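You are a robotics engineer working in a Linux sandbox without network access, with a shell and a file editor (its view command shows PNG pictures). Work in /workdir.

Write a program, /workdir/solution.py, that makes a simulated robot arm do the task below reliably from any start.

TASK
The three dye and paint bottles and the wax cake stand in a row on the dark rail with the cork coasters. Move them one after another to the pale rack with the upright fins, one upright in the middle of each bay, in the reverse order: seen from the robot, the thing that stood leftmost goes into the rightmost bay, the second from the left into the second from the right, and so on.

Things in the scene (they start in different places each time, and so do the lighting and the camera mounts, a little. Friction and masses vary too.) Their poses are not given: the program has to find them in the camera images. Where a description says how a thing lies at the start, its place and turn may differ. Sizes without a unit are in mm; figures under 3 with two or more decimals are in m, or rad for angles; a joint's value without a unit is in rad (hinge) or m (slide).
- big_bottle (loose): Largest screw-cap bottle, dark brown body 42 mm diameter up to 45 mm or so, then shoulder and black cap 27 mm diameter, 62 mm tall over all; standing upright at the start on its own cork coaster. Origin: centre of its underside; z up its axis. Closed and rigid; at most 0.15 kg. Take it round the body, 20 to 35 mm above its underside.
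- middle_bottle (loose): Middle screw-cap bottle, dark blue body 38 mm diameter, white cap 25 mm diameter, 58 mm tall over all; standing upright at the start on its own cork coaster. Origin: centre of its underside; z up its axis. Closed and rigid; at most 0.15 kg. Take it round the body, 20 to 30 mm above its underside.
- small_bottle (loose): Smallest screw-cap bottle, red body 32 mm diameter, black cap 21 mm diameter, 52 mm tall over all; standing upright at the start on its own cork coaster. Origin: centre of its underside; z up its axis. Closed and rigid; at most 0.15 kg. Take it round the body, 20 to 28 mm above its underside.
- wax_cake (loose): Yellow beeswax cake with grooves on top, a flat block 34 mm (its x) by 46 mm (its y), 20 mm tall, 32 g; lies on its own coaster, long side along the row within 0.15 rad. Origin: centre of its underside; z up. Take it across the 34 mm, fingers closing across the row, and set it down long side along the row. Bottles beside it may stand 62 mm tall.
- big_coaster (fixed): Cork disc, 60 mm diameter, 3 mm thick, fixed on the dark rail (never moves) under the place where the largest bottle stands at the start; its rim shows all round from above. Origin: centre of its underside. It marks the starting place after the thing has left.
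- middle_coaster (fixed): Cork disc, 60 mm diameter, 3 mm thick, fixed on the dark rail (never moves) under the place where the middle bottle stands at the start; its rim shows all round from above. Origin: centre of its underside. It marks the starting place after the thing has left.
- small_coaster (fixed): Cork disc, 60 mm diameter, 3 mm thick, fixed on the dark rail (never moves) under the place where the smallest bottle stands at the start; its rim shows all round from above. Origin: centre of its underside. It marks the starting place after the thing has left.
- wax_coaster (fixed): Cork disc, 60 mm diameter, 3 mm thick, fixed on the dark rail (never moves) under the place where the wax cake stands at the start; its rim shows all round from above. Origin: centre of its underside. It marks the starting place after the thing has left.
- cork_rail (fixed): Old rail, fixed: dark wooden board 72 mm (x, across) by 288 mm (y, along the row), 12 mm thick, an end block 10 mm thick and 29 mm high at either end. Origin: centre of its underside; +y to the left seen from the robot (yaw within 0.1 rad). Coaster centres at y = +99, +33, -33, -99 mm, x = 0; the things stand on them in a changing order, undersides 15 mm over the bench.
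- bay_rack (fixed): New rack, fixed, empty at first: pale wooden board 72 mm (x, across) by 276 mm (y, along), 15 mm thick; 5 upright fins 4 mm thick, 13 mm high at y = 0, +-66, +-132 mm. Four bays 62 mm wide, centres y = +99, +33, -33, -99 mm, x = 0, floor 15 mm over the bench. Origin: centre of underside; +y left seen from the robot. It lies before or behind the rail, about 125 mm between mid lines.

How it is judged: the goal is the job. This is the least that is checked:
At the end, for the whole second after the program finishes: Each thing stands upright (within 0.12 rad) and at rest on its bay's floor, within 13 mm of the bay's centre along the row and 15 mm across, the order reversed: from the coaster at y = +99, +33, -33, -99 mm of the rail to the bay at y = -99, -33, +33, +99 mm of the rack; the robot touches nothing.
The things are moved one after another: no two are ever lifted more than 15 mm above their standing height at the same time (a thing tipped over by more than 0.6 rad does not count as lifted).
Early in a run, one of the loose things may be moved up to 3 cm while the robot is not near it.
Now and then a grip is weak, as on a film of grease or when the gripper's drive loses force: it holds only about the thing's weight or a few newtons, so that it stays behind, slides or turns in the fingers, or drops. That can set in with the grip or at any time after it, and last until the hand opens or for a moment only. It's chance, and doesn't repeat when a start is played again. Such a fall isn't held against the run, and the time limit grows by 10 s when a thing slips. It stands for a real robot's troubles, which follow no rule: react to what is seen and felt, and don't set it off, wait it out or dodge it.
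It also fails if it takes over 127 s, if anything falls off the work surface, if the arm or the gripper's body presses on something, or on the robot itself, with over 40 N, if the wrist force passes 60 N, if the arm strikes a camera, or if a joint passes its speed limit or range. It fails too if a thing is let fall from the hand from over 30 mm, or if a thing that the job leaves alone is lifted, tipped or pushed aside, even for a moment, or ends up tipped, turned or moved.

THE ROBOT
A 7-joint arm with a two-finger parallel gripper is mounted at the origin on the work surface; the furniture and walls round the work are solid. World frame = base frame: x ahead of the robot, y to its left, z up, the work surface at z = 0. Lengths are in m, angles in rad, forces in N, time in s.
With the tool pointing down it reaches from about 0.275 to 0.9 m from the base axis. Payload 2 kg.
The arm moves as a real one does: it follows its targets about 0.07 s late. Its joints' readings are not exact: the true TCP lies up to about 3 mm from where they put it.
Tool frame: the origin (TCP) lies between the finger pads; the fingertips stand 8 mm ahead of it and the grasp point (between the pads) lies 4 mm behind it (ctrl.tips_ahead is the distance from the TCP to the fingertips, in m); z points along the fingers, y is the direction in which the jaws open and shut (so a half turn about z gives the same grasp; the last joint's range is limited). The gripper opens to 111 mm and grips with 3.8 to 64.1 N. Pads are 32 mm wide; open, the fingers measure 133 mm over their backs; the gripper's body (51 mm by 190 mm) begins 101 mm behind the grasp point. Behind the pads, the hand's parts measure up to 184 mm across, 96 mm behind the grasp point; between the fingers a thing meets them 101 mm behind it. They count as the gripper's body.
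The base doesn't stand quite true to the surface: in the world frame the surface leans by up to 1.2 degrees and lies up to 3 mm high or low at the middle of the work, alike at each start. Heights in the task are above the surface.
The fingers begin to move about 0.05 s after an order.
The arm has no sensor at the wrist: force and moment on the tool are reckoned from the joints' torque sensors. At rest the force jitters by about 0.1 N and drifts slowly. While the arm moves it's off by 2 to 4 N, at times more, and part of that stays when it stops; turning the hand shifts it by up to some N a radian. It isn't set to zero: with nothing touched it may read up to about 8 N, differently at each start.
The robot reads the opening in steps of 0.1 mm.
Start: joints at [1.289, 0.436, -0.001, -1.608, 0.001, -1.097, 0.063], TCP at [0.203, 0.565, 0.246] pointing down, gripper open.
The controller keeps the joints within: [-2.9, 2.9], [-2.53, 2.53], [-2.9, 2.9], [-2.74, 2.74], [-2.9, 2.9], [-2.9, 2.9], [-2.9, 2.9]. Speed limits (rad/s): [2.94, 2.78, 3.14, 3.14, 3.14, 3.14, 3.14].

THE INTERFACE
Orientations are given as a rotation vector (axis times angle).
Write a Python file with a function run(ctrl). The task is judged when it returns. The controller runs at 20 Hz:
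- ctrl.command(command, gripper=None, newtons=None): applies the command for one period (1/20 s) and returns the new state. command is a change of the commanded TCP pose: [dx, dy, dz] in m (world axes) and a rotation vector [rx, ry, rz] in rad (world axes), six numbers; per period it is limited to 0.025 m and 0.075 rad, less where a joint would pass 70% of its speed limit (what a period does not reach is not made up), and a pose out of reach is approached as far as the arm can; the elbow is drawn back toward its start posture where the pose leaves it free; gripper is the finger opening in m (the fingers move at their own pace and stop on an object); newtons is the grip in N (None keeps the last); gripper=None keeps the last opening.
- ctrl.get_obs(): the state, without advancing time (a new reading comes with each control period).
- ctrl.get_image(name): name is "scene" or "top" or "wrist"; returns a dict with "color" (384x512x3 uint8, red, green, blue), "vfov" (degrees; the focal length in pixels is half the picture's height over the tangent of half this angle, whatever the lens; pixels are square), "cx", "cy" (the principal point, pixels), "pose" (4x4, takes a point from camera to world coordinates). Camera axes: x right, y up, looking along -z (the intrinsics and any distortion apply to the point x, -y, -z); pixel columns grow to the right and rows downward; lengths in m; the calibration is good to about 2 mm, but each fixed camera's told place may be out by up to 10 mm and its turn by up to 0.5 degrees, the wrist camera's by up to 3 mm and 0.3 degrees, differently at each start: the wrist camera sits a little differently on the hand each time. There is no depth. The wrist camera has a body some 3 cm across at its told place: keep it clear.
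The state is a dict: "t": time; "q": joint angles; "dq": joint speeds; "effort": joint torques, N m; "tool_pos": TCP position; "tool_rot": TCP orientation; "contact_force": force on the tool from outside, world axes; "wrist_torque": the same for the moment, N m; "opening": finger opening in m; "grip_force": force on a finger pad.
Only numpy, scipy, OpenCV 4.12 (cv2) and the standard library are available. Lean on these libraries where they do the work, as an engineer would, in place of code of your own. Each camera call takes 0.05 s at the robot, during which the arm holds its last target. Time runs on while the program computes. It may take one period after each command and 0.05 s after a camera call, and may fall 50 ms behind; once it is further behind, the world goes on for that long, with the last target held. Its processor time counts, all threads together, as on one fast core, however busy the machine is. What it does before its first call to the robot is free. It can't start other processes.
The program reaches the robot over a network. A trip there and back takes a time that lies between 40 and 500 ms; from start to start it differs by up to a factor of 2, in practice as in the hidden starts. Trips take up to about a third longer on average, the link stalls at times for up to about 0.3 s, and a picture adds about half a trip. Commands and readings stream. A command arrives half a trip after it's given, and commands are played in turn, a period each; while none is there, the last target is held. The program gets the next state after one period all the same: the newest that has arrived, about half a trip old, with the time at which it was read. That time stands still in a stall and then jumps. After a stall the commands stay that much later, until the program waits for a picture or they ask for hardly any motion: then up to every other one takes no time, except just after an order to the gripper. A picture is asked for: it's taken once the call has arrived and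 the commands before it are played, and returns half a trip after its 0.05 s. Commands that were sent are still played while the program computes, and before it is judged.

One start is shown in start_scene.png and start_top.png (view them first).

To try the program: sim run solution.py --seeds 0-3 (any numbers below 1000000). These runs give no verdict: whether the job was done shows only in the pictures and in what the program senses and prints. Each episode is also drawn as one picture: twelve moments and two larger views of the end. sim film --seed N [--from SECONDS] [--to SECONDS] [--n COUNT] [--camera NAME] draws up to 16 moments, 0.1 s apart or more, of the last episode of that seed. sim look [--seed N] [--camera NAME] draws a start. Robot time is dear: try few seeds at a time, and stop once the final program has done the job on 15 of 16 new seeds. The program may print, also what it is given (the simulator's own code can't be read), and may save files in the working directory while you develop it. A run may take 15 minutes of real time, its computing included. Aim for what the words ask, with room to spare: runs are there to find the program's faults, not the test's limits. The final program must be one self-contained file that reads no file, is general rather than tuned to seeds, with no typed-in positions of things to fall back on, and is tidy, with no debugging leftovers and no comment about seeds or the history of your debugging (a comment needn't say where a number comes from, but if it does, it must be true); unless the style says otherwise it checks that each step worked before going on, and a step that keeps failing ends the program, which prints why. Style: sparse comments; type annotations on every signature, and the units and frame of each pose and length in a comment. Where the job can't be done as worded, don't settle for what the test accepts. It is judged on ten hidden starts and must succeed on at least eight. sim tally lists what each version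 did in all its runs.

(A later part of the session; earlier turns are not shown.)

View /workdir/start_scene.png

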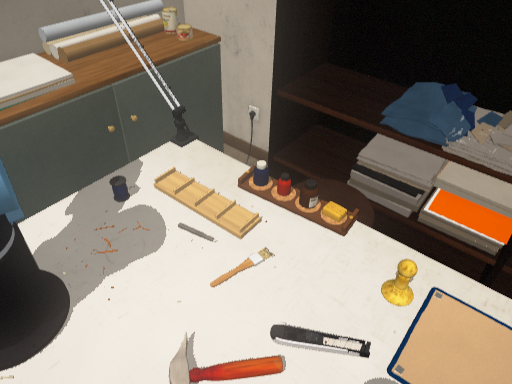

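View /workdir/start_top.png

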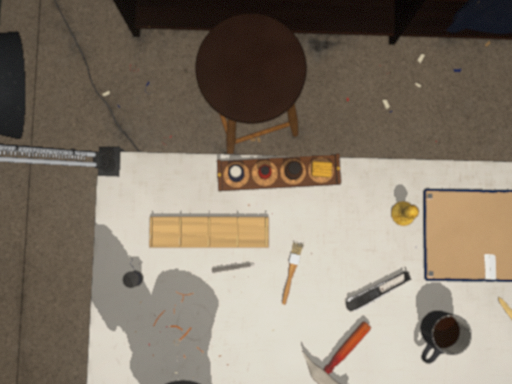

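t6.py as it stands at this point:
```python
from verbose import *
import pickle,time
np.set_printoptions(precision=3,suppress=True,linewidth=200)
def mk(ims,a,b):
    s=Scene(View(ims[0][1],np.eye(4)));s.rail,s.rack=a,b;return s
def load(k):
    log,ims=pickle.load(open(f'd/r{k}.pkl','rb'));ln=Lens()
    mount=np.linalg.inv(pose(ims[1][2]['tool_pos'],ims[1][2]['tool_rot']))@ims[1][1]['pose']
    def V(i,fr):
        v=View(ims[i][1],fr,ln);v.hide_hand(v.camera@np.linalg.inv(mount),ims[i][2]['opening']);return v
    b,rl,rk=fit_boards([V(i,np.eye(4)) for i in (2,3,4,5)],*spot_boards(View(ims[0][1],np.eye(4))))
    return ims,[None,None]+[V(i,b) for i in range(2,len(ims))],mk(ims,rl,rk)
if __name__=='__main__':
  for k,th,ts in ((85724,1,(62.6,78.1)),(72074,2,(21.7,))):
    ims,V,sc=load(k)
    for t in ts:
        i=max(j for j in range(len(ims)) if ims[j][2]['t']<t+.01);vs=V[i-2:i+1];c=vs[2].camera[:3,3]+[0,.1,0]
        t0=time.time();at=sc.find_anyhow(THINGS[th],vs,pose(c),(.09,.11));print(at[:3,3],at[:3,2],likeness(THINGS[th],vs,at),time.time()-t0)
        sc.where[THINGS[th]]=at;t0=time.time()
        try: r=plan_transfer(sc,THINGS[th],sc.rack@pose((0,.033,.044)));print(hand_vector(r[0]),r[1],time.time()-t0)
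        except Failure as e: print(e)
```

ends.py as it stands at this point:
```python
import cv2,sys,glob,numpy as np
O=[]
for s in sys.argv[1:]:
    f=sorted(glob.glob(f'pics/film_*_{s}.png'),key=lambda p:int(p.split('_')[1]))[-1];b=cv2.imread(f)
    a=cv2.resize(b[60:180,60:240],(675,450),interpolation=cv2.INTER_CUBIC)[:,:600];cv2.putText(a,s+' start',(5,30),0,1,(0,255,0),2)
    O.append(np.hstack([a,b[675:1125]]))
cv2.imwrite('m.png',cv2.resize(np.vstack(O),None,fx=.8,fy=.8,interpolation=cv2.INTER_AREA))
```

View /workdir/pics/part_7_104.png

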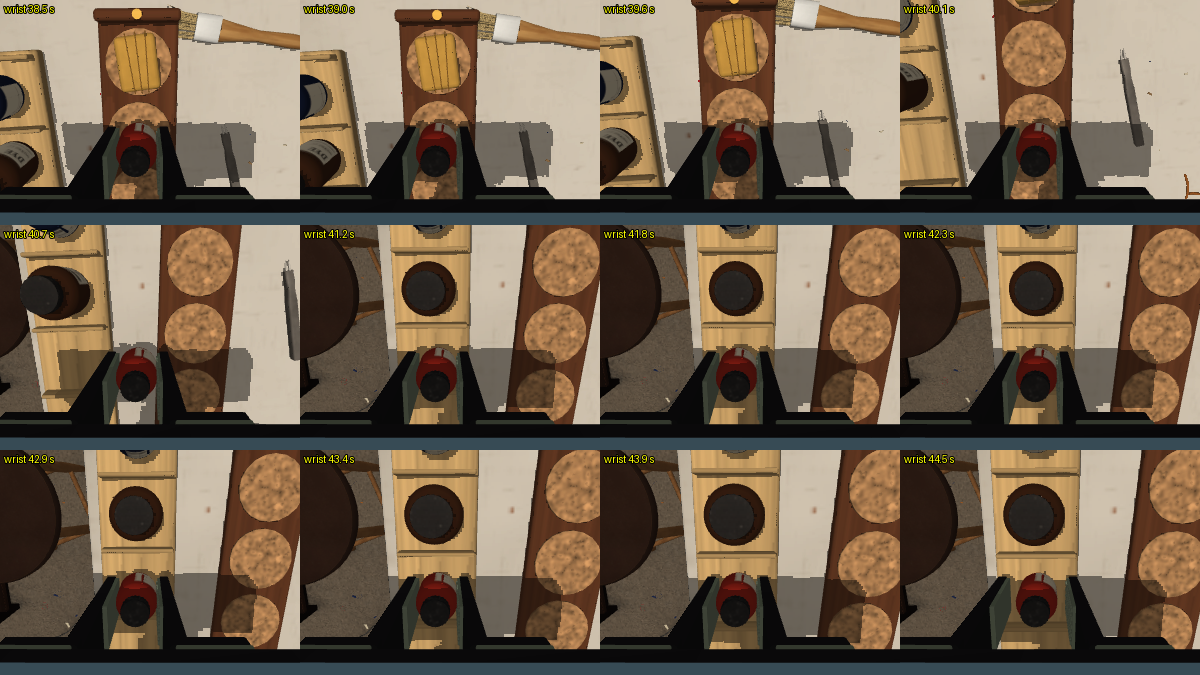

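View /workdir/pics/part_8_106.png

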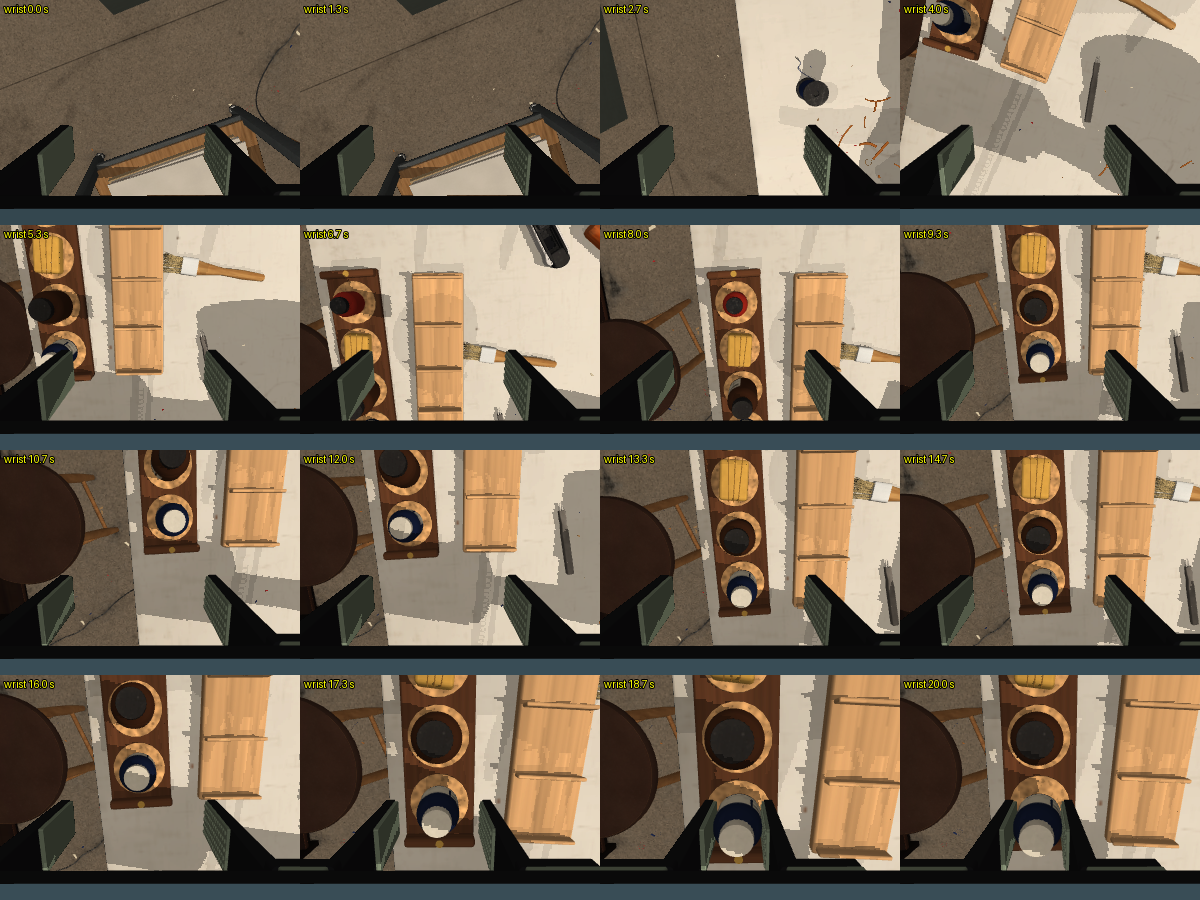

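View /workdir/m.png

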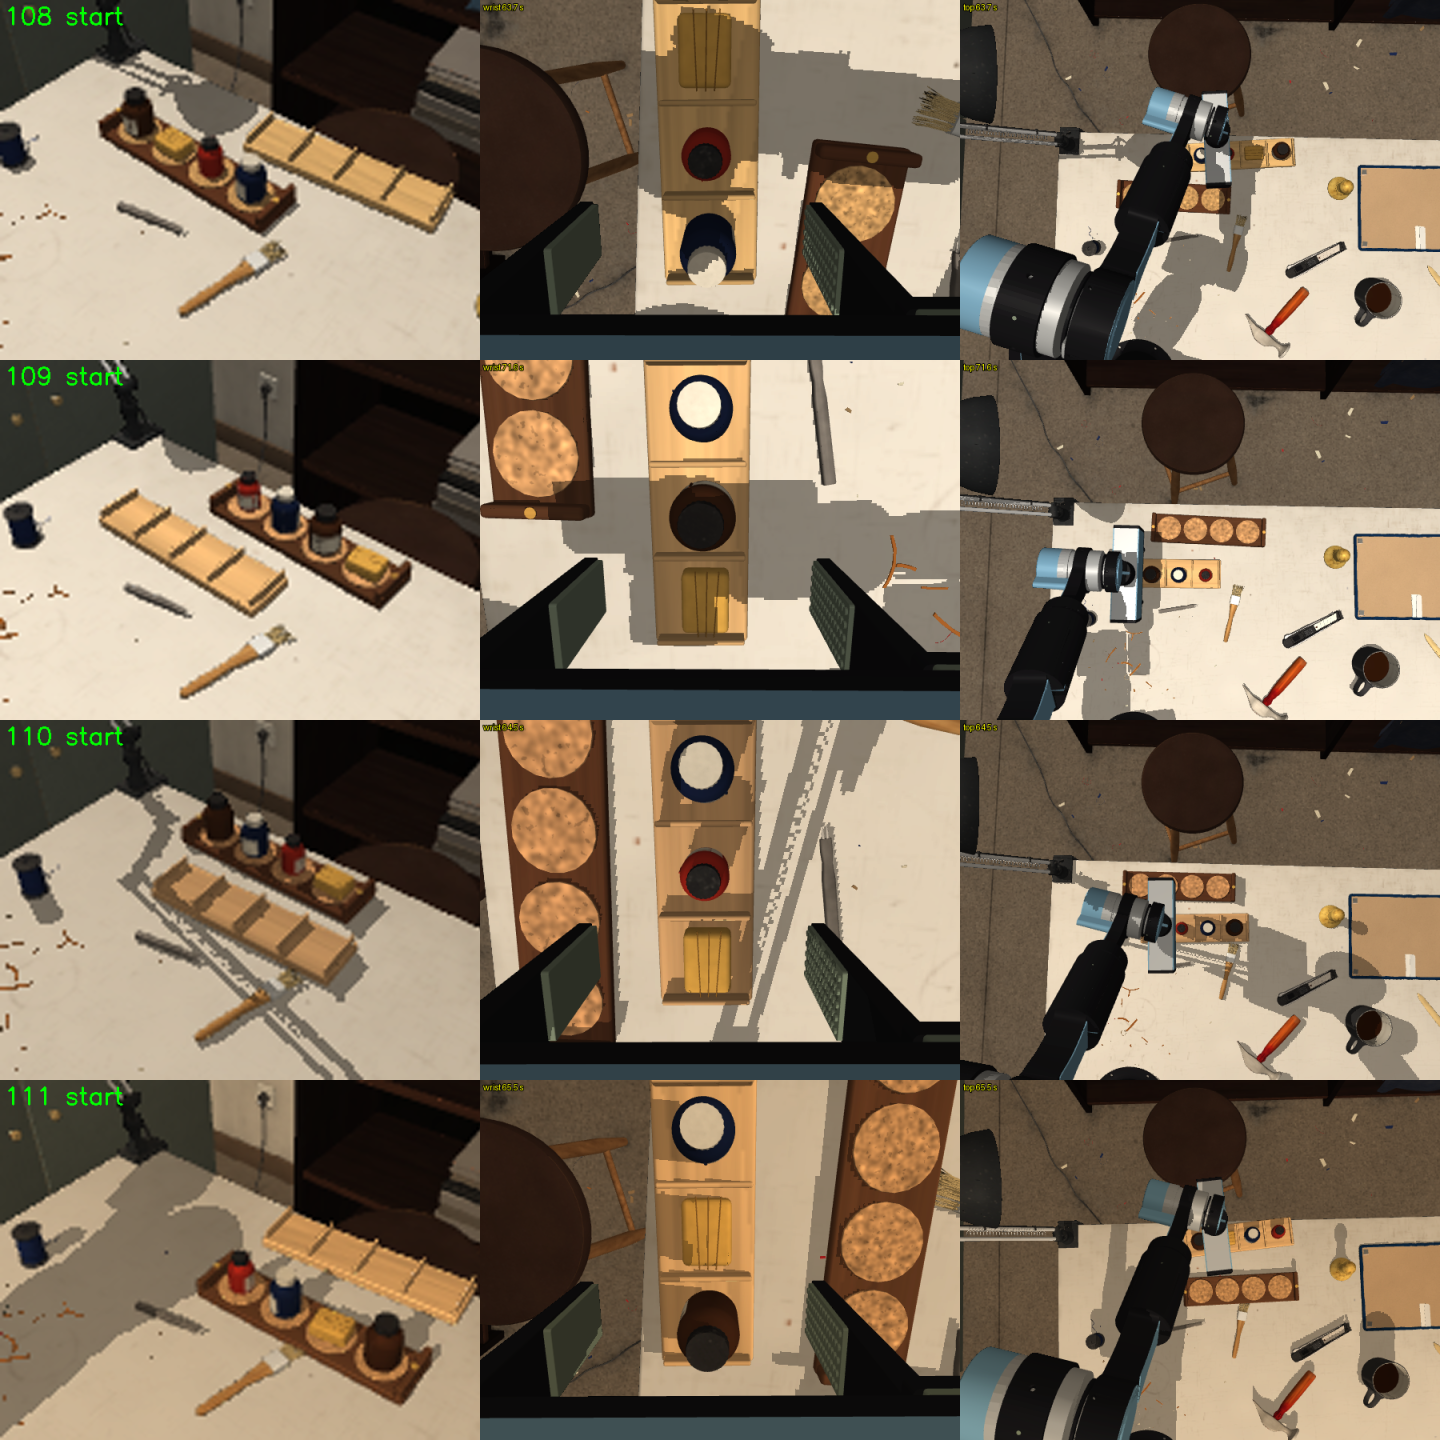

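```bash
cd /workdir && sim run dev.py --seeds 106,109
```

```text
seed 106: ran (72.43 s, 2.66 s of it while the program computed)
  peaks (forces smoothed over 0.04 s; joint_speed as a share of its limit): {'wrist_N': 15.67, 'joint_speed': 0.29}
  printed:
    boards [    1.5    17.     -6.5     4.3     6.7    17.3     4.      5.1     3.9 -1592.7 -1177.4    -0.9     0.1     7.4] [42, 65, 49, 63, 62, 53, 62, 43]
    survey big bottle [ 0.2434 34.0794 46.    ] 0.55
    survey middle bottle [  0.1832 100.9956  44.    ] -0.04
    survey small bottle [  0.6271 -98.2408  41.    ] 0.6
    survey wax cake [  0.732  -31.8709  25.    ] 0.89
    anyhow [ 0.5662 -0.1388  0.0429] [-0.0111 -0.0191  0.9998] 3764.994497116758 3679.427037682773
    search middle bottle [ 0.566  -0.1391  0.044 ] [0. 0. 1.] 0.43 13.8667
    look big bottle [ 0.097  -0.5852  0.    ] [-0.0057 -0.008 ] 0.57
    look middle bottle [-0.1388 -0.2395  0.    ] [ 0.0174 -0.0042] 0.44
    grip [ 0.5658 -0.1393  0.035  -1.5735  0.      0.    ] 0.036966 16.0 [ 0.0004  0.0015 -0.0091] 18.65
    check [-0.0044 -0.0535] 0.45 0.036966 16.0 19.8167
    route 4 [ 0.4587 -0.1333  0.0579 -1.6269  0.0003 -0.    ] [ 0.4475 -0.3319  0.0579 -1.6269  0.0003 -0.    ]
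    check [-0.0011 -0.0251] 0.39 0.036966 16.0 23.3333
    down True -1.1 24.8417
    look middle bottle [-0.6806  0.2047 -0.    ] [ 0.0143 -0.0141] 0.42
    inbay middle bottle [-0.7  0.2]
    look wax cake [-0.5417 -0.7044  0.    ] [0. 0.] 0.94
    look big bottle [-0.2928  0.0282  0.    ] [ 0.0155 -0.0064] 0.46
    grip [ 0.5656 -0.2054  0.036  -1.5735  0.      0.    ] 0.04087 15.9 [ 0.0012  0.0019 -0.0102] 32.0833
    check [-0.002  -0.0281] 0.4 0.04087 15.9 33.2333
    route 4 [ 0.455  -0.1992  0.0588 -1.6269  0.0002 -0.    ] [ 0.4513 -0.2653  0.0588 -1.6269  0.0002 -0.    ]
    check [-0.0019 -0.0271] 0.39 0.04087 15.9 35.6583
    down True -1.2 37.1583
    look middle bottle [0.5563 0.175  0.    ] [-0.0065 -0.0059] 0.43
    look big bottle [-0.8835  0.2593  0.    ] [ 0.0085 -0.002 ] 0.58
    inbay big bottle [-0.9  0.2]
    look small bottle [-0.1777 -0.8209  0.    ] [ 0.0211 -0.0013] 0.6
    look wax cake [-0.4923 -0.4686  0.    ] [0. 0.] 0.92
    grip [ 0.5651 -0.272   0.032  -1.6843  0.      0.    ] 0.033916 16.0 [-0.0004  0.0022  0.007 ] 44.8
    check [0.0014] 0.94 0.033916 16.0 45.975
    route 4 [ 0.5651 -0.272   0.055  -1.6843  0.      0.    ] [ 0.4549 -0.201   0.055  -1.6269  0.     -0.    ]
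    check [0.0014] 0.91 0.033916 16.0 48.3333
    down True -1.1 49.8417
    look big bottle [0.4048 0.0779 0.    ] [-0.0056 -0.0035] 0.65
    look wax cake [-1.0215 -0.3092 -0.    ] [0. 0.] 0.9
    inbay wax cake [-1.  -0.4]
    look small bottle [-0.9468 -0.2263  0.    ] [ 0.0251 -0.0068] 0.6
    grip [ 0.5647 -0.3382  0.034  -1.5735  0.      0.    ] 0.03111 16.0 [ 0.0002  0.0015 -0.007 ] 57.3
    check [-0.0014 -0.0304] 0.66 0.03111 16.0 58.4667
    route 4 [ 0.5647 -0.3382  0.057  -1.5735  0.      0.    ] [ 0.4586 -0.1344  0.057  -1.6269 -0.     -0.    ]
    check [-0.0019 -0.0351] 0.54 0.03111 16.0 62.025
    down True -1.5 63.7583
    look wax cake [0.6125 0.6878 0.    ] [0. 0.] 0.93
    look small bottle [-0.951   0.1834 -0.    ] [ 0.0213 -0.0098] 0.65
    inbay small bottle [-1.   0.1]
    look big bottle [-0.9885  0.2403  0.    ] [ 0.0534 -0.0026] 0.44
    look middle bottle [-0.5832 -0.2492  0.    ] [ 0.0147 -0.0084] 0.43
    inbay middle bottle [-0.7  0.1]
    look middle bottle [0.4928 0.3272 0.    ] [-0.0077 -0.0074] 0.44
    look wax cake [-1.1093 -0.2664  0.    ] [0. 0.] 0.87
    look big bottle [ 0.6748 -0.2917  0.    ] [0.0103 0.001 ] 0.49
    inbay big bottle [-0.8  0.2]
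    look big bottle [0.276  0.1524 0.    ] [-0.0014 -0.0084] 0.6
    look small bottle [-0.3732  0.4042  0.    ] [ 0.0364 -0.0075] 0.68
    look wax cake [ 0.4134 -0.7778  0.    ] [0. 0.] 0.88
    inbay wax cake [-1.1 -0.7]
    done: each thing was seen standing in its bay
    dump 39812
seed 109: ran (66.35 s, 2.38 s of it while the program computed)
  peaks (forces smoothed over 0.04 s; joint_speed as a share of its limit): {'wrist_N': 13.51, 'joint_speed': 0.31}
  printed:
    boards [    2.1    17.     -6.4     3.8    14.5    11.3     3.4    15.3     5.2 -1449.7 -1102.5    -0.8    -2.4     4.3] [36, 67, 48, 63, 61, 14, 64, 58]
    survey big bottle [ -0.3217 -31.6164  46.    ] 0.6
    survey middle bottle [-0.5616 34.4752 44.    ] 0.41
    survey small bottle [  0.071  101.2014  41.    ] 0.56
    survey wax cake [ -0.4591 -98.5578  25.    ] 0.92
    look middle bottle [ 0.4429 -0.4218  0.    ] [-0.0067  0.0033] 0.43
    look small bottle [-0.4099 -1.1143  0.    ] [ 0.0236 -0.0086] 0.7
    grip [ 0.5541 -0.0774  0.034  -1.5995  0.      0.    ] 0.03111 16.0 [-0.0002  0.0042 -0.007 ] 13.7
    check [-0.0006 -0.0144] 0.79 0.03111 16.0 14.7833
    route 4 [ 0.44   -0.078   0.057  -1.5656  0.      0.    ] [ 0.4405 -0.1709  0.057  -1.5656  0.      0.    ]
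    check [-0.0014 -0.0258] 0.8 0.03111 16.0 17.3917
    down True -1.1 18.85
    look small bottle [-3.9074 -0.0023  0.    ] [ 0.0224 -0.0049] 0.69
    inbay small bottle [-3.9  0. ]
    look big bottle [ 0.1826 -0.5332  0.    ] [-0.0018 -0.0048] 0.6
    look middle bottle [-0.4507 -0.3292  0.    ] [ 0.0107 -0.0013] 0.41
    grip [ 0.5519 -0.1437  0.035  -1.5995  0.      0.    ] 0.037087999999999996 16.0 [ 0.0002  0.0043 -0.009 ] 25.8917
    check [-0.0001 -0.0181] 0.4 0.037087999999999996 16.0 26.9917
    route 4 [ 0.5519 -0.1437  0.058  -1.5995  0.      0.    ] [ 0.4401 -0.1045  0.058  -1.5656  0.0001  0.    ]
    check [ 0.0007 -0.0065] 0.41 0.037087999999999996 16.0 29.1417
    down True -0.7 30.5917
    look small bottle [-31.7902 -56.2087 -15.    ] [0. 0.] 0.0
    look middle bottle [-3.3377 -0.2012 -0.    ] [0.0119 0.0012] 0.39
    inbay middle bottle [-3.3 -0.2]
    look wax cake [-0.0488  0.1976  0.    ] [0. 0.] 0.93
    look big bottle [-0.4567 -0.1109  0.    ] [ 0.0404 -0.013 ] 0.68
    grip [ 0.55   -0.2097  0.036  -1.5995  0.      0.    ] 0.040382 15.9 [-0.0001  0.0044 -0.0101] 37.7333
    check [-0.0006 -0.0284] 0.6 0.040382 15.9 38.8
    route 4 [ 0.55   -0.2097  0.0589 -1.5995  0.      0.    ] [ 0.4398 -0.0388  0.0589 -1.5656  0.     -0.    ]
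    check [-0.0007 -0.0282] 0.61 0.040382 15.9 42.1917
    down True -1.2 43.6833
    look middle bottle [0.345 0.431 0.   ] [-0.004   0.0026] 0.44
    look big bottle [-3.9461 -0.2009 -0.    ] [0.0174 0.0074] 0.67
    inbay big bottle [-3.9 -0.2]
    look wax cake [-0.4303 -0.4526  0.    ] [0. 0.] 0.93
    grip [ 0.5477 -0.2762  0.032  -1.4868  0.      0.    ] 0.034038 15.9 [-0.0003  0.0046  0.007 ] 51.1917
    check [0.0001] 0.94 0.034038 15.9 52.275
    route 4 [ 0.5477 -0.2762  0.055  -1.4868  0.      0.    ] [ 0.4394  0.027   0.055  -1.5656 -0.     -0.    ]
    check [0.0005] 0.92 0.034038 15.9 56.5
    down True -1.4 58.3
    look big bottle [0.2071 0.3854 0.    ] [-0.0033  0.0073] 0.68
    look wax cake [-4.1725 -0.2184 -0.    ] [0. 0.] 0.92
    inbay wax cake [-4.2 -0.2]
    look middle bottle [-0.7697 -0.2878  0.    ] [0.032  0.0002] 0.39
    look small bottle [ 0.141  -0.0148  0.    ] [ 0.0216 -0.0097] 0.7
    inbay small bottle [-3.8  0. ]
    look big bottle [-0.5689 -0.2263  0.    ] [ 0.0528 -0.0039] 0.51
    look small bottle [-38.7902 -52.2087 -15.    ] [0.0745 0.0009] 0.0
    look middle bottle [ 0.4494 -0.0948  0.    ] [0.0099 0.0033] 0.39
    inbay middle bottle [-3.3 -0.1]
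    look middle bottle [0.2819 0.3908 0.    ] [-0.0047  0.0026] 0.44
    look wax cake [-0.2601  0.2011  0.    ] [0. 0.] 0.89
    look big bottle [ 0.404  -0.0331  0.    ] [0.0234 0.0003] 0.66
    inbay big bottle [-3.9 -0.1]
    done: each thing was seen standing in its bay
    dump 96963
seed 106 drawn, picture: /workdir/pics/film_49_106.png
seed 109 drawn, picture: /workdir/pics/film_49_109.png
2 run
```

```bash
cd /workdir && cat > t8.py <<'E'
from t6 import *
ims,V,sc=load(39812)
th=THINGS[1]; at=sc.rail@pose((0.0,.1,FLOOR+th.height/2))
names=list(COLOURS)
pal={'white':(255,255,255),'grey':(128,128,128),'black':(0,0,0),'beige':(170,190,200),'umber':(60,70,90),'pale':(150,220,240),'wood':(60,120,190),'brown':(20,50,110),'yellow':(0,230,255),'red':(0,0,255),'blue':(255,0,0),'maroon':(120,0,160)}
O=[]
for i in (2,5,6):
    v=V[i];print(i,v.scores(th,at),v.scores(th,at,'any'));c=v.project(at[:3,3]).astype(int);sl=np.s_[c[1]-40:c[1]+45,c[0]-50:c[0]+50]
    lab=np.array([pal[n] for n in names],np.uint8)[v.colours.argmax(0)]
    cl=(np.clip(v.lens.clean(v.rgb),0,1)[...,::-1]*255).astype(np.uint8)
    O.append(np.hstack([cv2.resize(x[sl],None,fx=4,fy=4,interpolation=0) for x in (ims[i][1]['color'][...,::-1],cl,lab)]))
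    c=v.project(at[:3,3]+UP*th.height/2).astype(int);print(v.features[:,c[1],c[0]],ims[i][1]['color'][c[1],c[0]])
cv2.imwrite('m.png',np.vstack(O))
E
python3 t8.py
```

View /workdir/m.png

```text
boards [    1.5    17.     -6.5     4.3     6.7    17.3     4.      5.1     3.9 -1592.7 -1177.4    -0.9     0.1     7.4] [42, 65, 49, 63, 62, 53, 62, 43]
2 [-118.297  -45.197   -6.636] [521.794 404.879   7.77 ]
[ 0.041  0.123 -1.948] [34 33 27]
5 [ -24.173 -448.429  480.803] [ 370.229  976.128 1039.628]
[-0.018  0.006  0.174] [214 203 187]
6 [ 22.314 729.263 558.557] [  78.73  1248.969 1326.533]
[-0.024 -0.004  0.185] [216 206 190]
```

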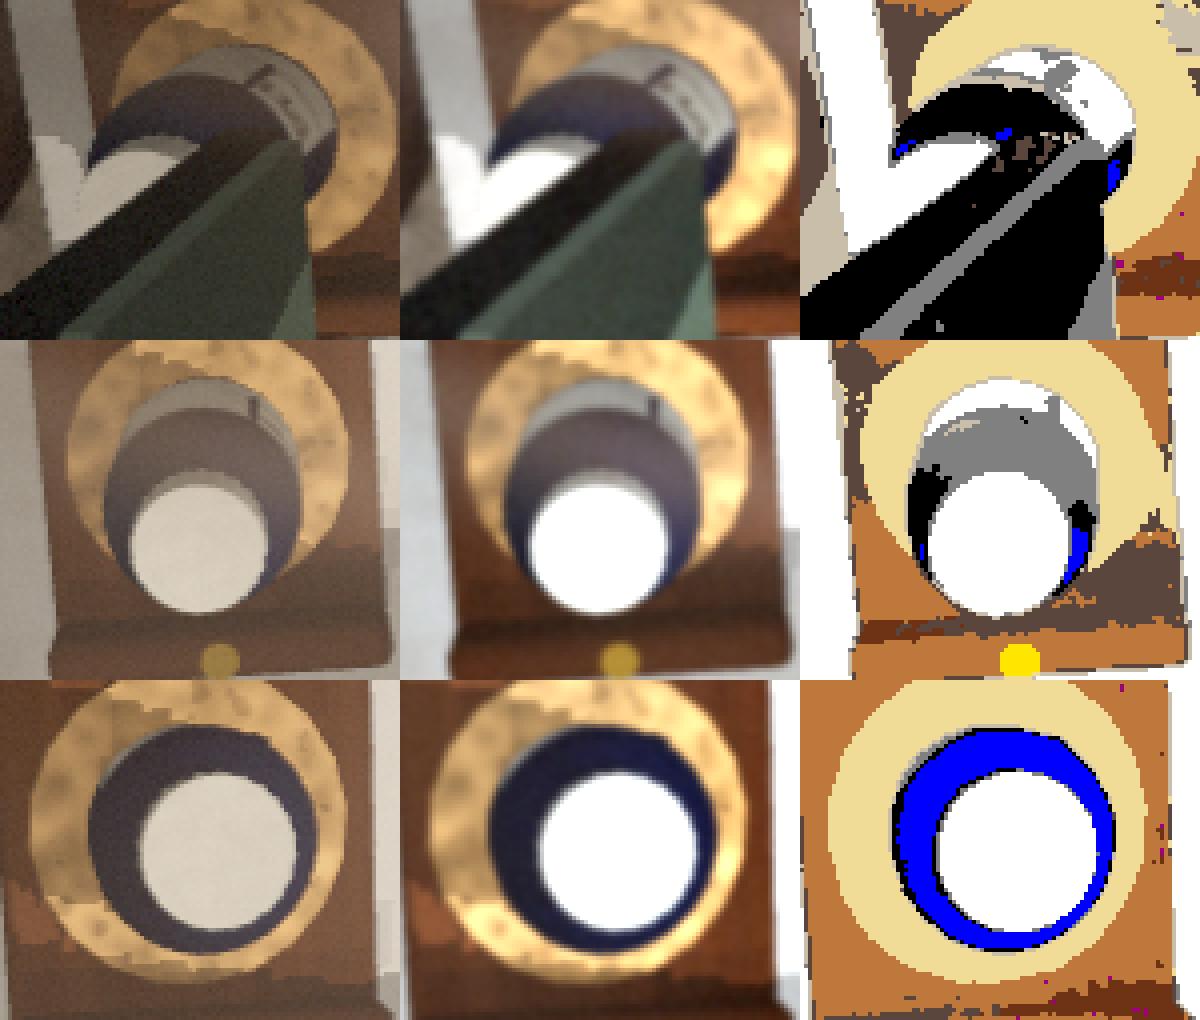

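```bash
cd /workdir && sim run solution.py --seeds 112-115 && python3 ends.py 112 113 114 115
```

View /workdir/m.png

```text
seed 112: ran (67.18 s, 2.13 s of it while the program computed)
  peaks (forces smoothed over 0.04 s; joint_speed as a share of its limit): {'wrist_N': 15.12, 'joint_speed': 0.27}
  printed:
    the small bottle slipped on the way
    the wax cake slipped on the way
    done: each thing was seen standing in its bay
seed 113: ran (66.11 s, 2.04 s of it while the program computed)
  peaks (forces smoothed over 0.04 s; joint_speed as a share of its limit): {'wrist_N': 15.34, 'joint_speed': 0.25}
  printed:
    done: each thing was seen standing in its bay
seed 114: ran (72.58 s, 2.17 s of it while the program computed)
  peaks (forces smoothed over 0.04 s; joint_speed as a share of its limit): {'wrist_N': 12.72, 'joint_speed': 0.3}
  printed:
    done: each thing was seen standing in its bay
seed 115: ran (63.86 s, 2.01 s of it while the program computed)
  peaks (forces smoothed over 0.04 s; joint_speed as a share of its limit): {'wrist_N': 13.77, 'joint_speed': 0.31}
  printed:
    done: each thing was seen standing in its bay
seed 112 drawn, picture: /workdir/pics/film_53_112.png
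seed 113 drawn, picture: /workdir/pics/film_53_113.png
seed 114 drawn, picture: /workdir/pics/film_53_114.png
seed 115 drawn, picture: /workdir/pics/film_53_115.png
4 run
```

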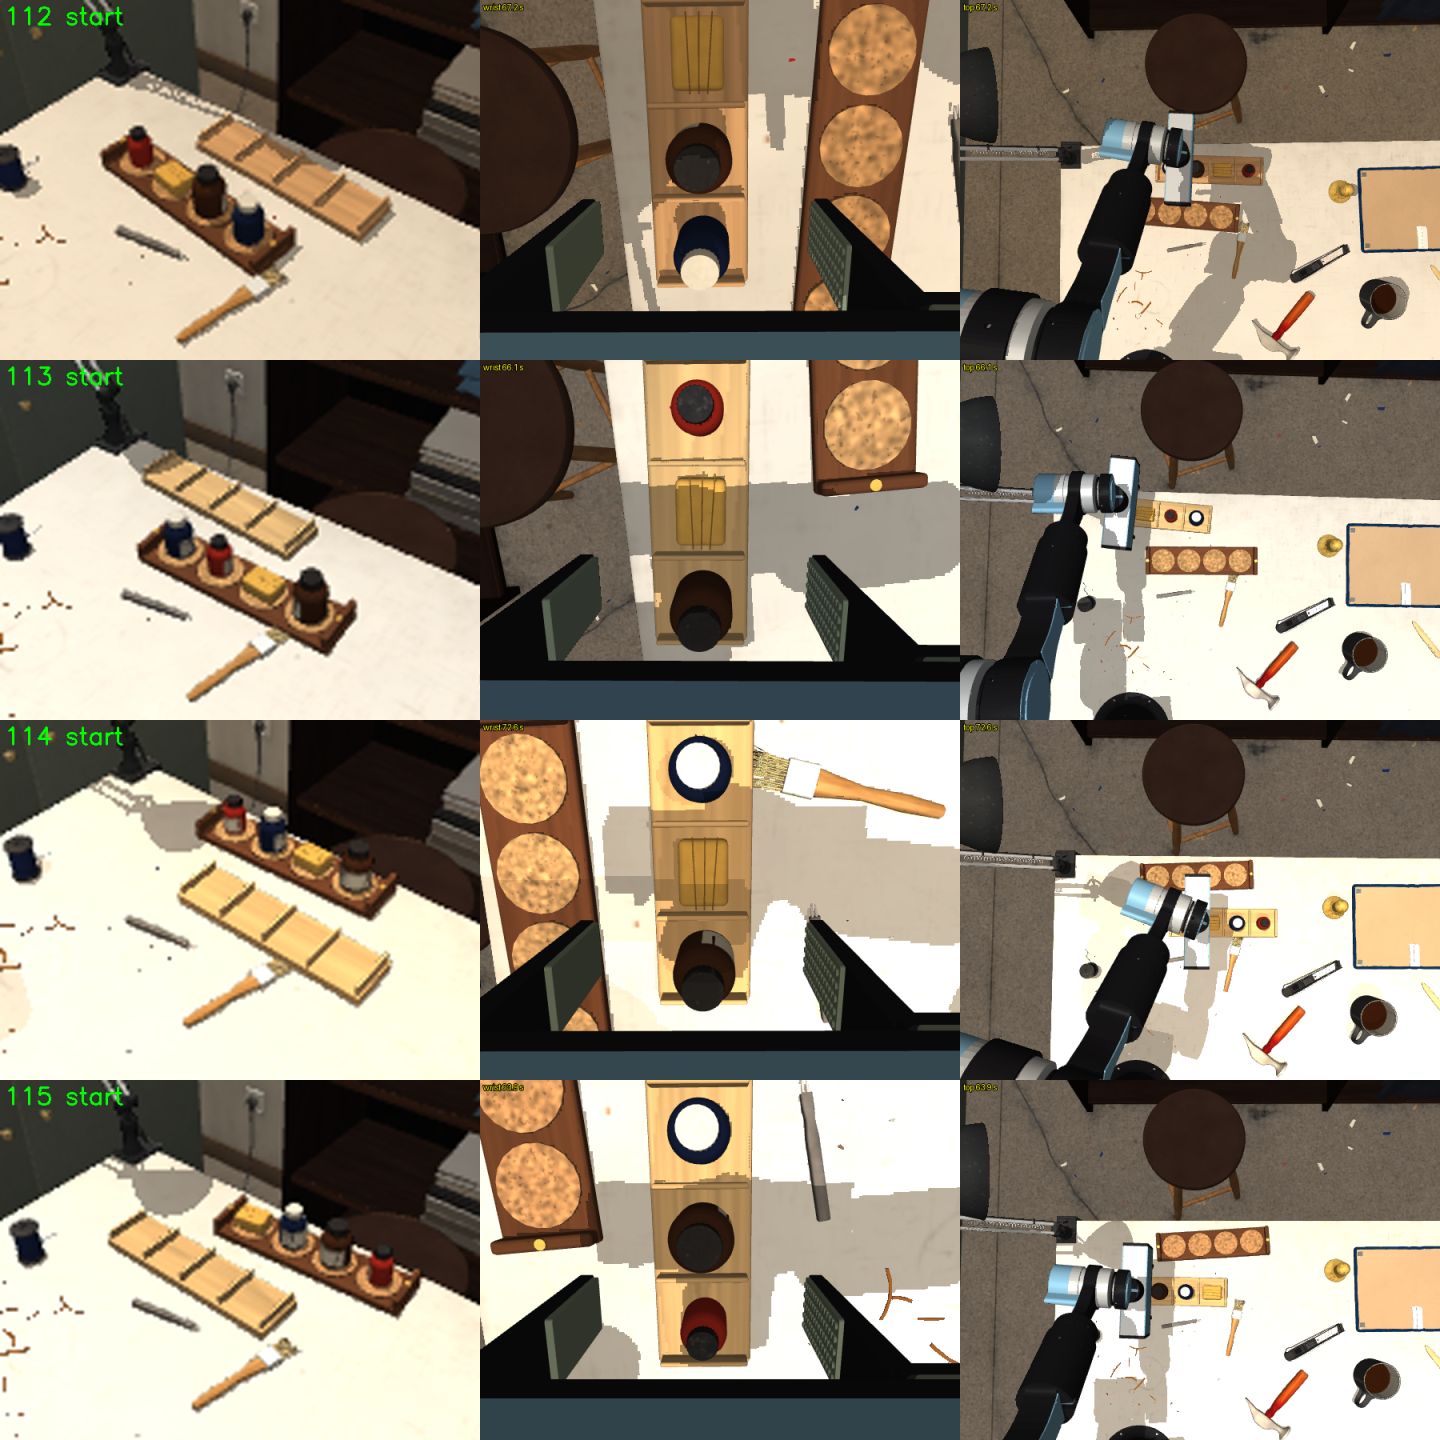

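```bash
cd /workdir && sim run solution.py --seeds 116-119 && python3 ends.py 116 117 118 119; sim tally; sim film --seed 112 --from 13 --to 33 --n 16 --camera wrist
```

View /workdir/m.png

```text
seed 116: ran (66.91 s, 2.0 s of it while the program computed)
  peaks (forces smoothed over 0.04 s; joint_speed as a share of its limit): {'wrist_N': 14.5, 'joint_speed': 0.26}
  printed:
    done: each thing was seen standing in its bay
seed 117: ran (66.56 s, 2.06 s of it while the program computed)
  peaks (forces smoothed over 0.04 s; joint_speed as a share of its limit): {'wrist_N': 10.86, 'joint_speed': 0.25}
  printed:
    done: each thing was seen standing in its bay
seed 118: ran (68.58 s, 1.98 s of it while the program computed)
  peaks (forces smoothed over 0.04 s; joint_speed as a share of its limit): {'wrist_N': 15.02, 'joint_speed': 0.32}
  printed:
    done: each thing was seen standing in its bay
seed 119: ran (67.35 s, 2.01 s of it while the program computed)
  peaks (forces smoothed over 0.04 s; joint_speed as a share of its limit): {'wrist_N': 13.16, 'joint_speed': 0.27}
  printed:
    done: each thing was seen standing in its bay
seed 116 drawn, picture: /workdir/pics/film_57_116.png
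seed 117 drawn, picture: /workdir/pics/film_57_117.png
seed 118 drawn, picture: /workdir/pics/film_57_118.png
seed 119 drawn, picture: /workdir/pics/film_57_119.png
4 run
versions 1-2: 4 runs
version 3, dev.py: 1 runs, on seeds 0; peak wrist force 22 N, highest fall 2 mm
version 4, dev.py: 3 runs, on seeds 1-3; peak wrist force 14 N, highest fall 0 mm
version 5, dev.py: 4 runs, on seeds 1,9,14,16; peak wrist force 13 N, highest fall 0 mm
version 6, dev.py: 8 runs, on seeds 9,16,19-20,23,25,28-29; peak wrist force 14 N, highest fall 0 mm
version 7, devdrop.py: 4 runs, on seeds 20,30-32; peak wrist force 61 N, highest fall 702 mm
version 8, devdrop.py: 4 runs, on seeds 20,30-32; peak wrist force 32 N, highest fall 16 mm
version 9, devdrop.py: 4 runs, on seeds 32-35; peak wrist force 18 N, highest fall 720 mm
version 10, devwax.py: 2 runs, on seeds 23,32; peak wrist force 15 N, highest fall 28 mm
version 11, solution.py: 4 runs, on seeds 100-103; peak wrist force 14 N, highest fall 0 mm
version 12, dev.py: 1 runs, on seeds 103; peak wrist force 14 N, highest fall 0 mm
version 13, solution.py as it stands: 16 runs, on seeds 104-119; peak wrist force 16 N, highest fall 0 mm
version 14, dev.py: 2 runs, on seeds 106,109; peak wrist force 16 N, highest fall 0 mm
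picture: /workdir/pics/part_9_112.png
```

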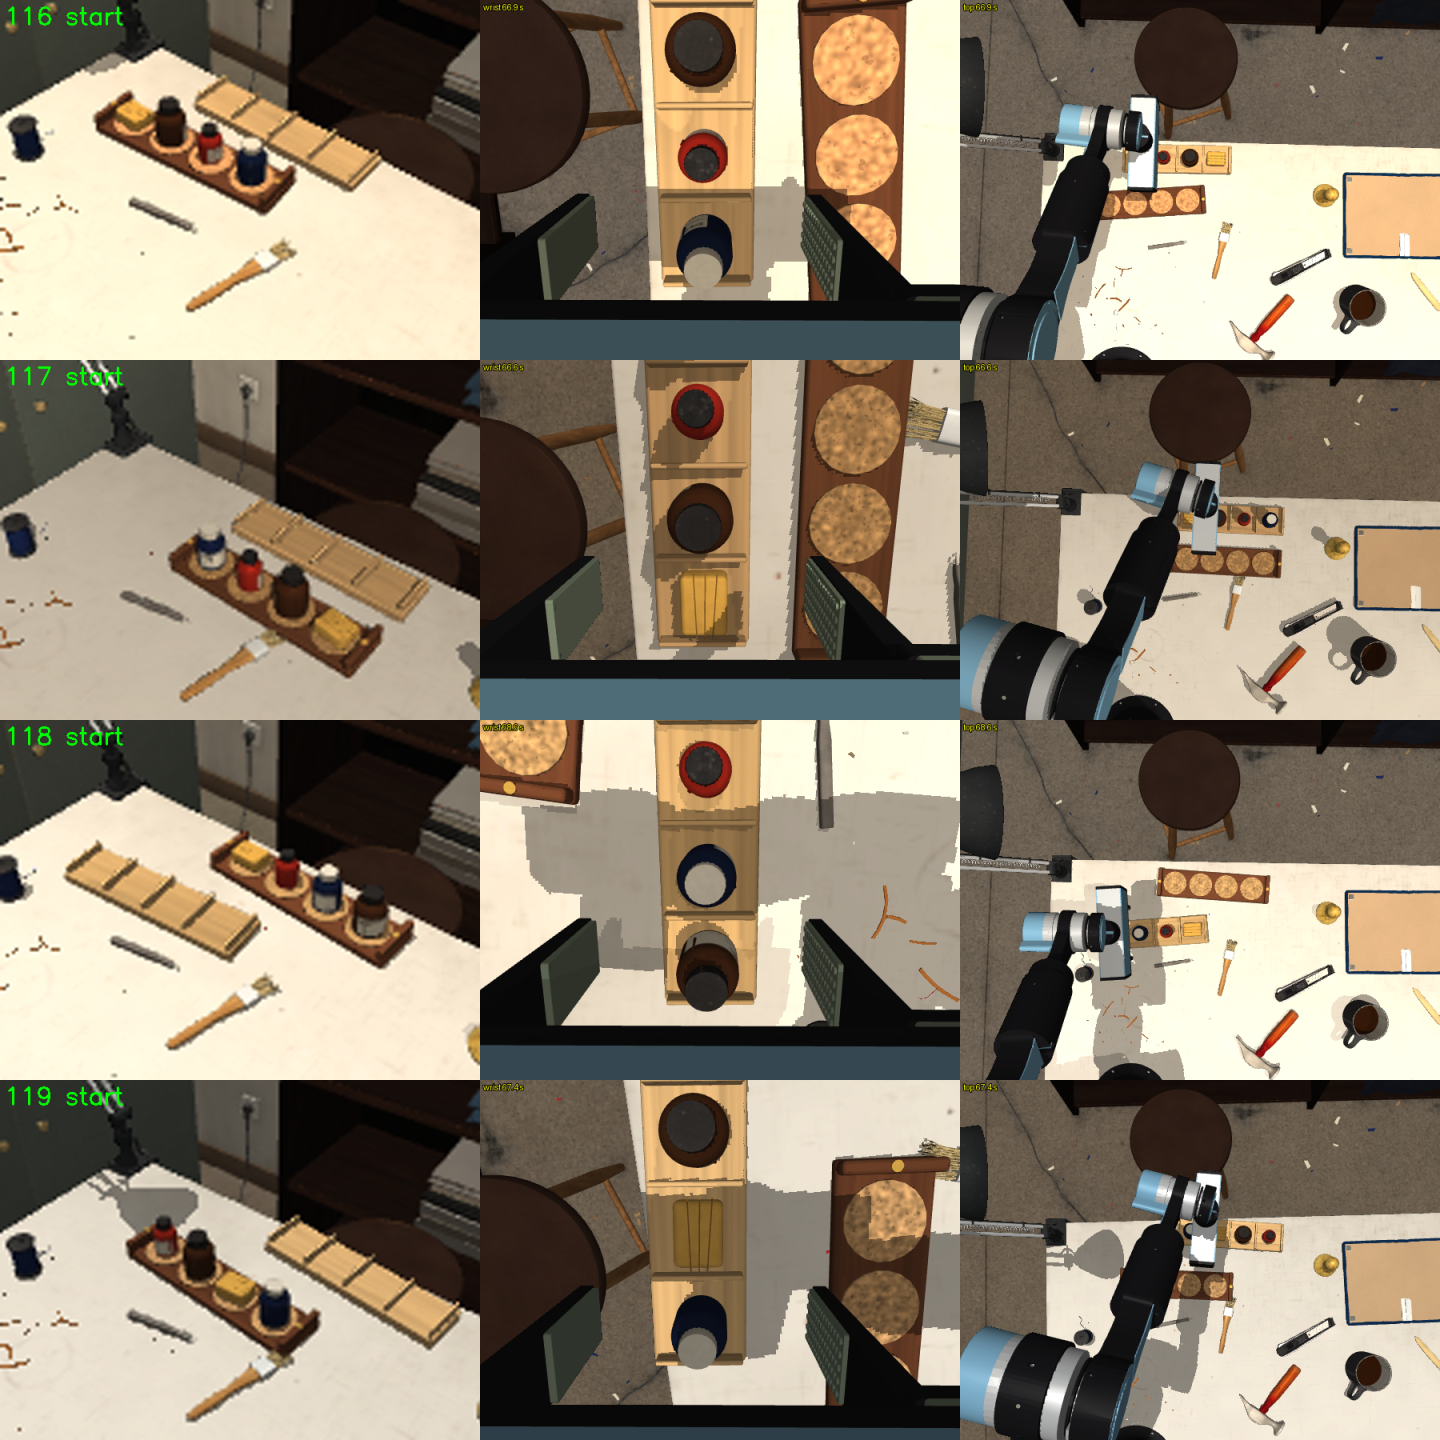

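View /workdir/pics/part_9_112.png

```bash
cd /workdir && grep -n -i "seed\|DBG\|open(" solution.py; python3 -m pyflakes solution.py; python3 - <<'E'
import ast
t=ast.parse(open('solution.py').read())
print([f.name for f in ast.walk(t) if isinstance(f,ast.FunctionDef) and (f.returns is None or any(a.annotation is None and a.arg!='self' for a in f.args.args+f.args.kwonlyargs))])
E
```

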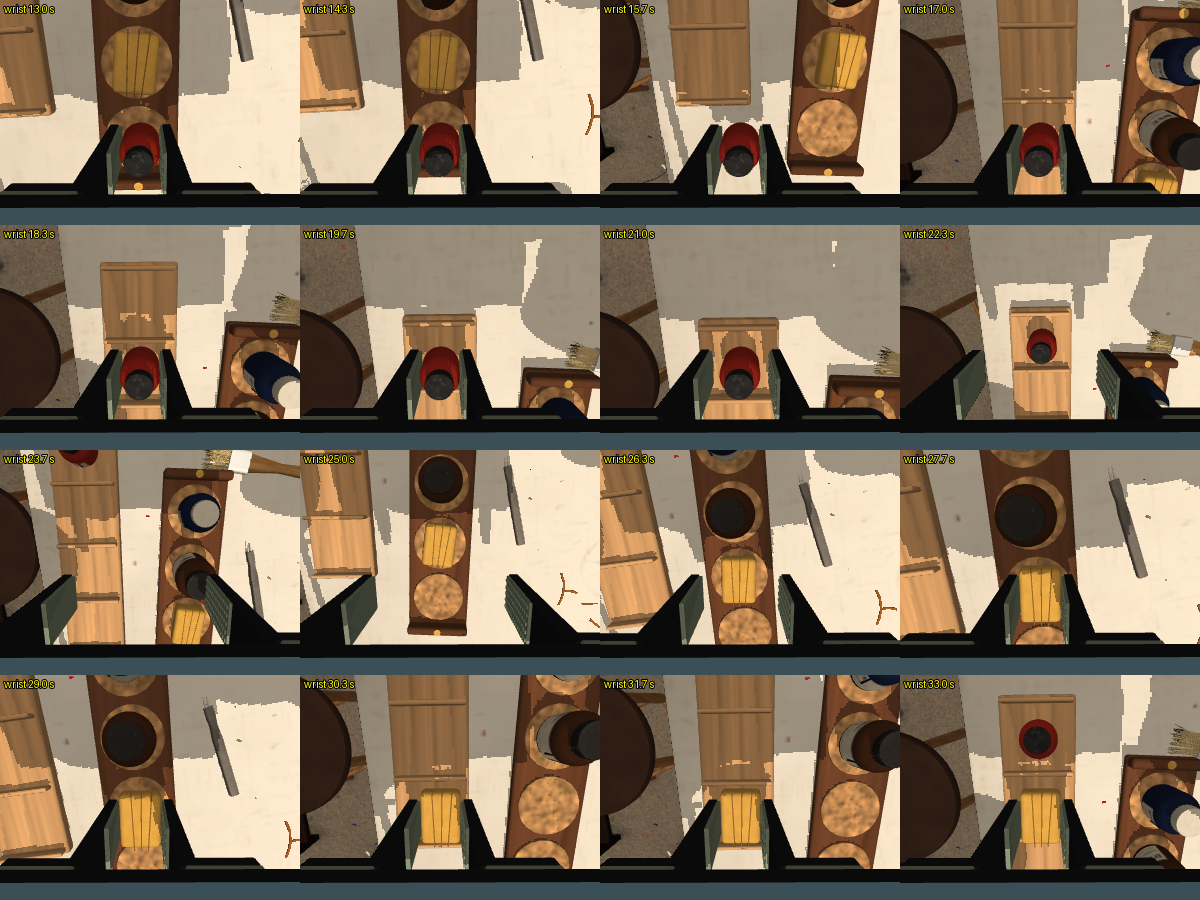

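```text
[]
```

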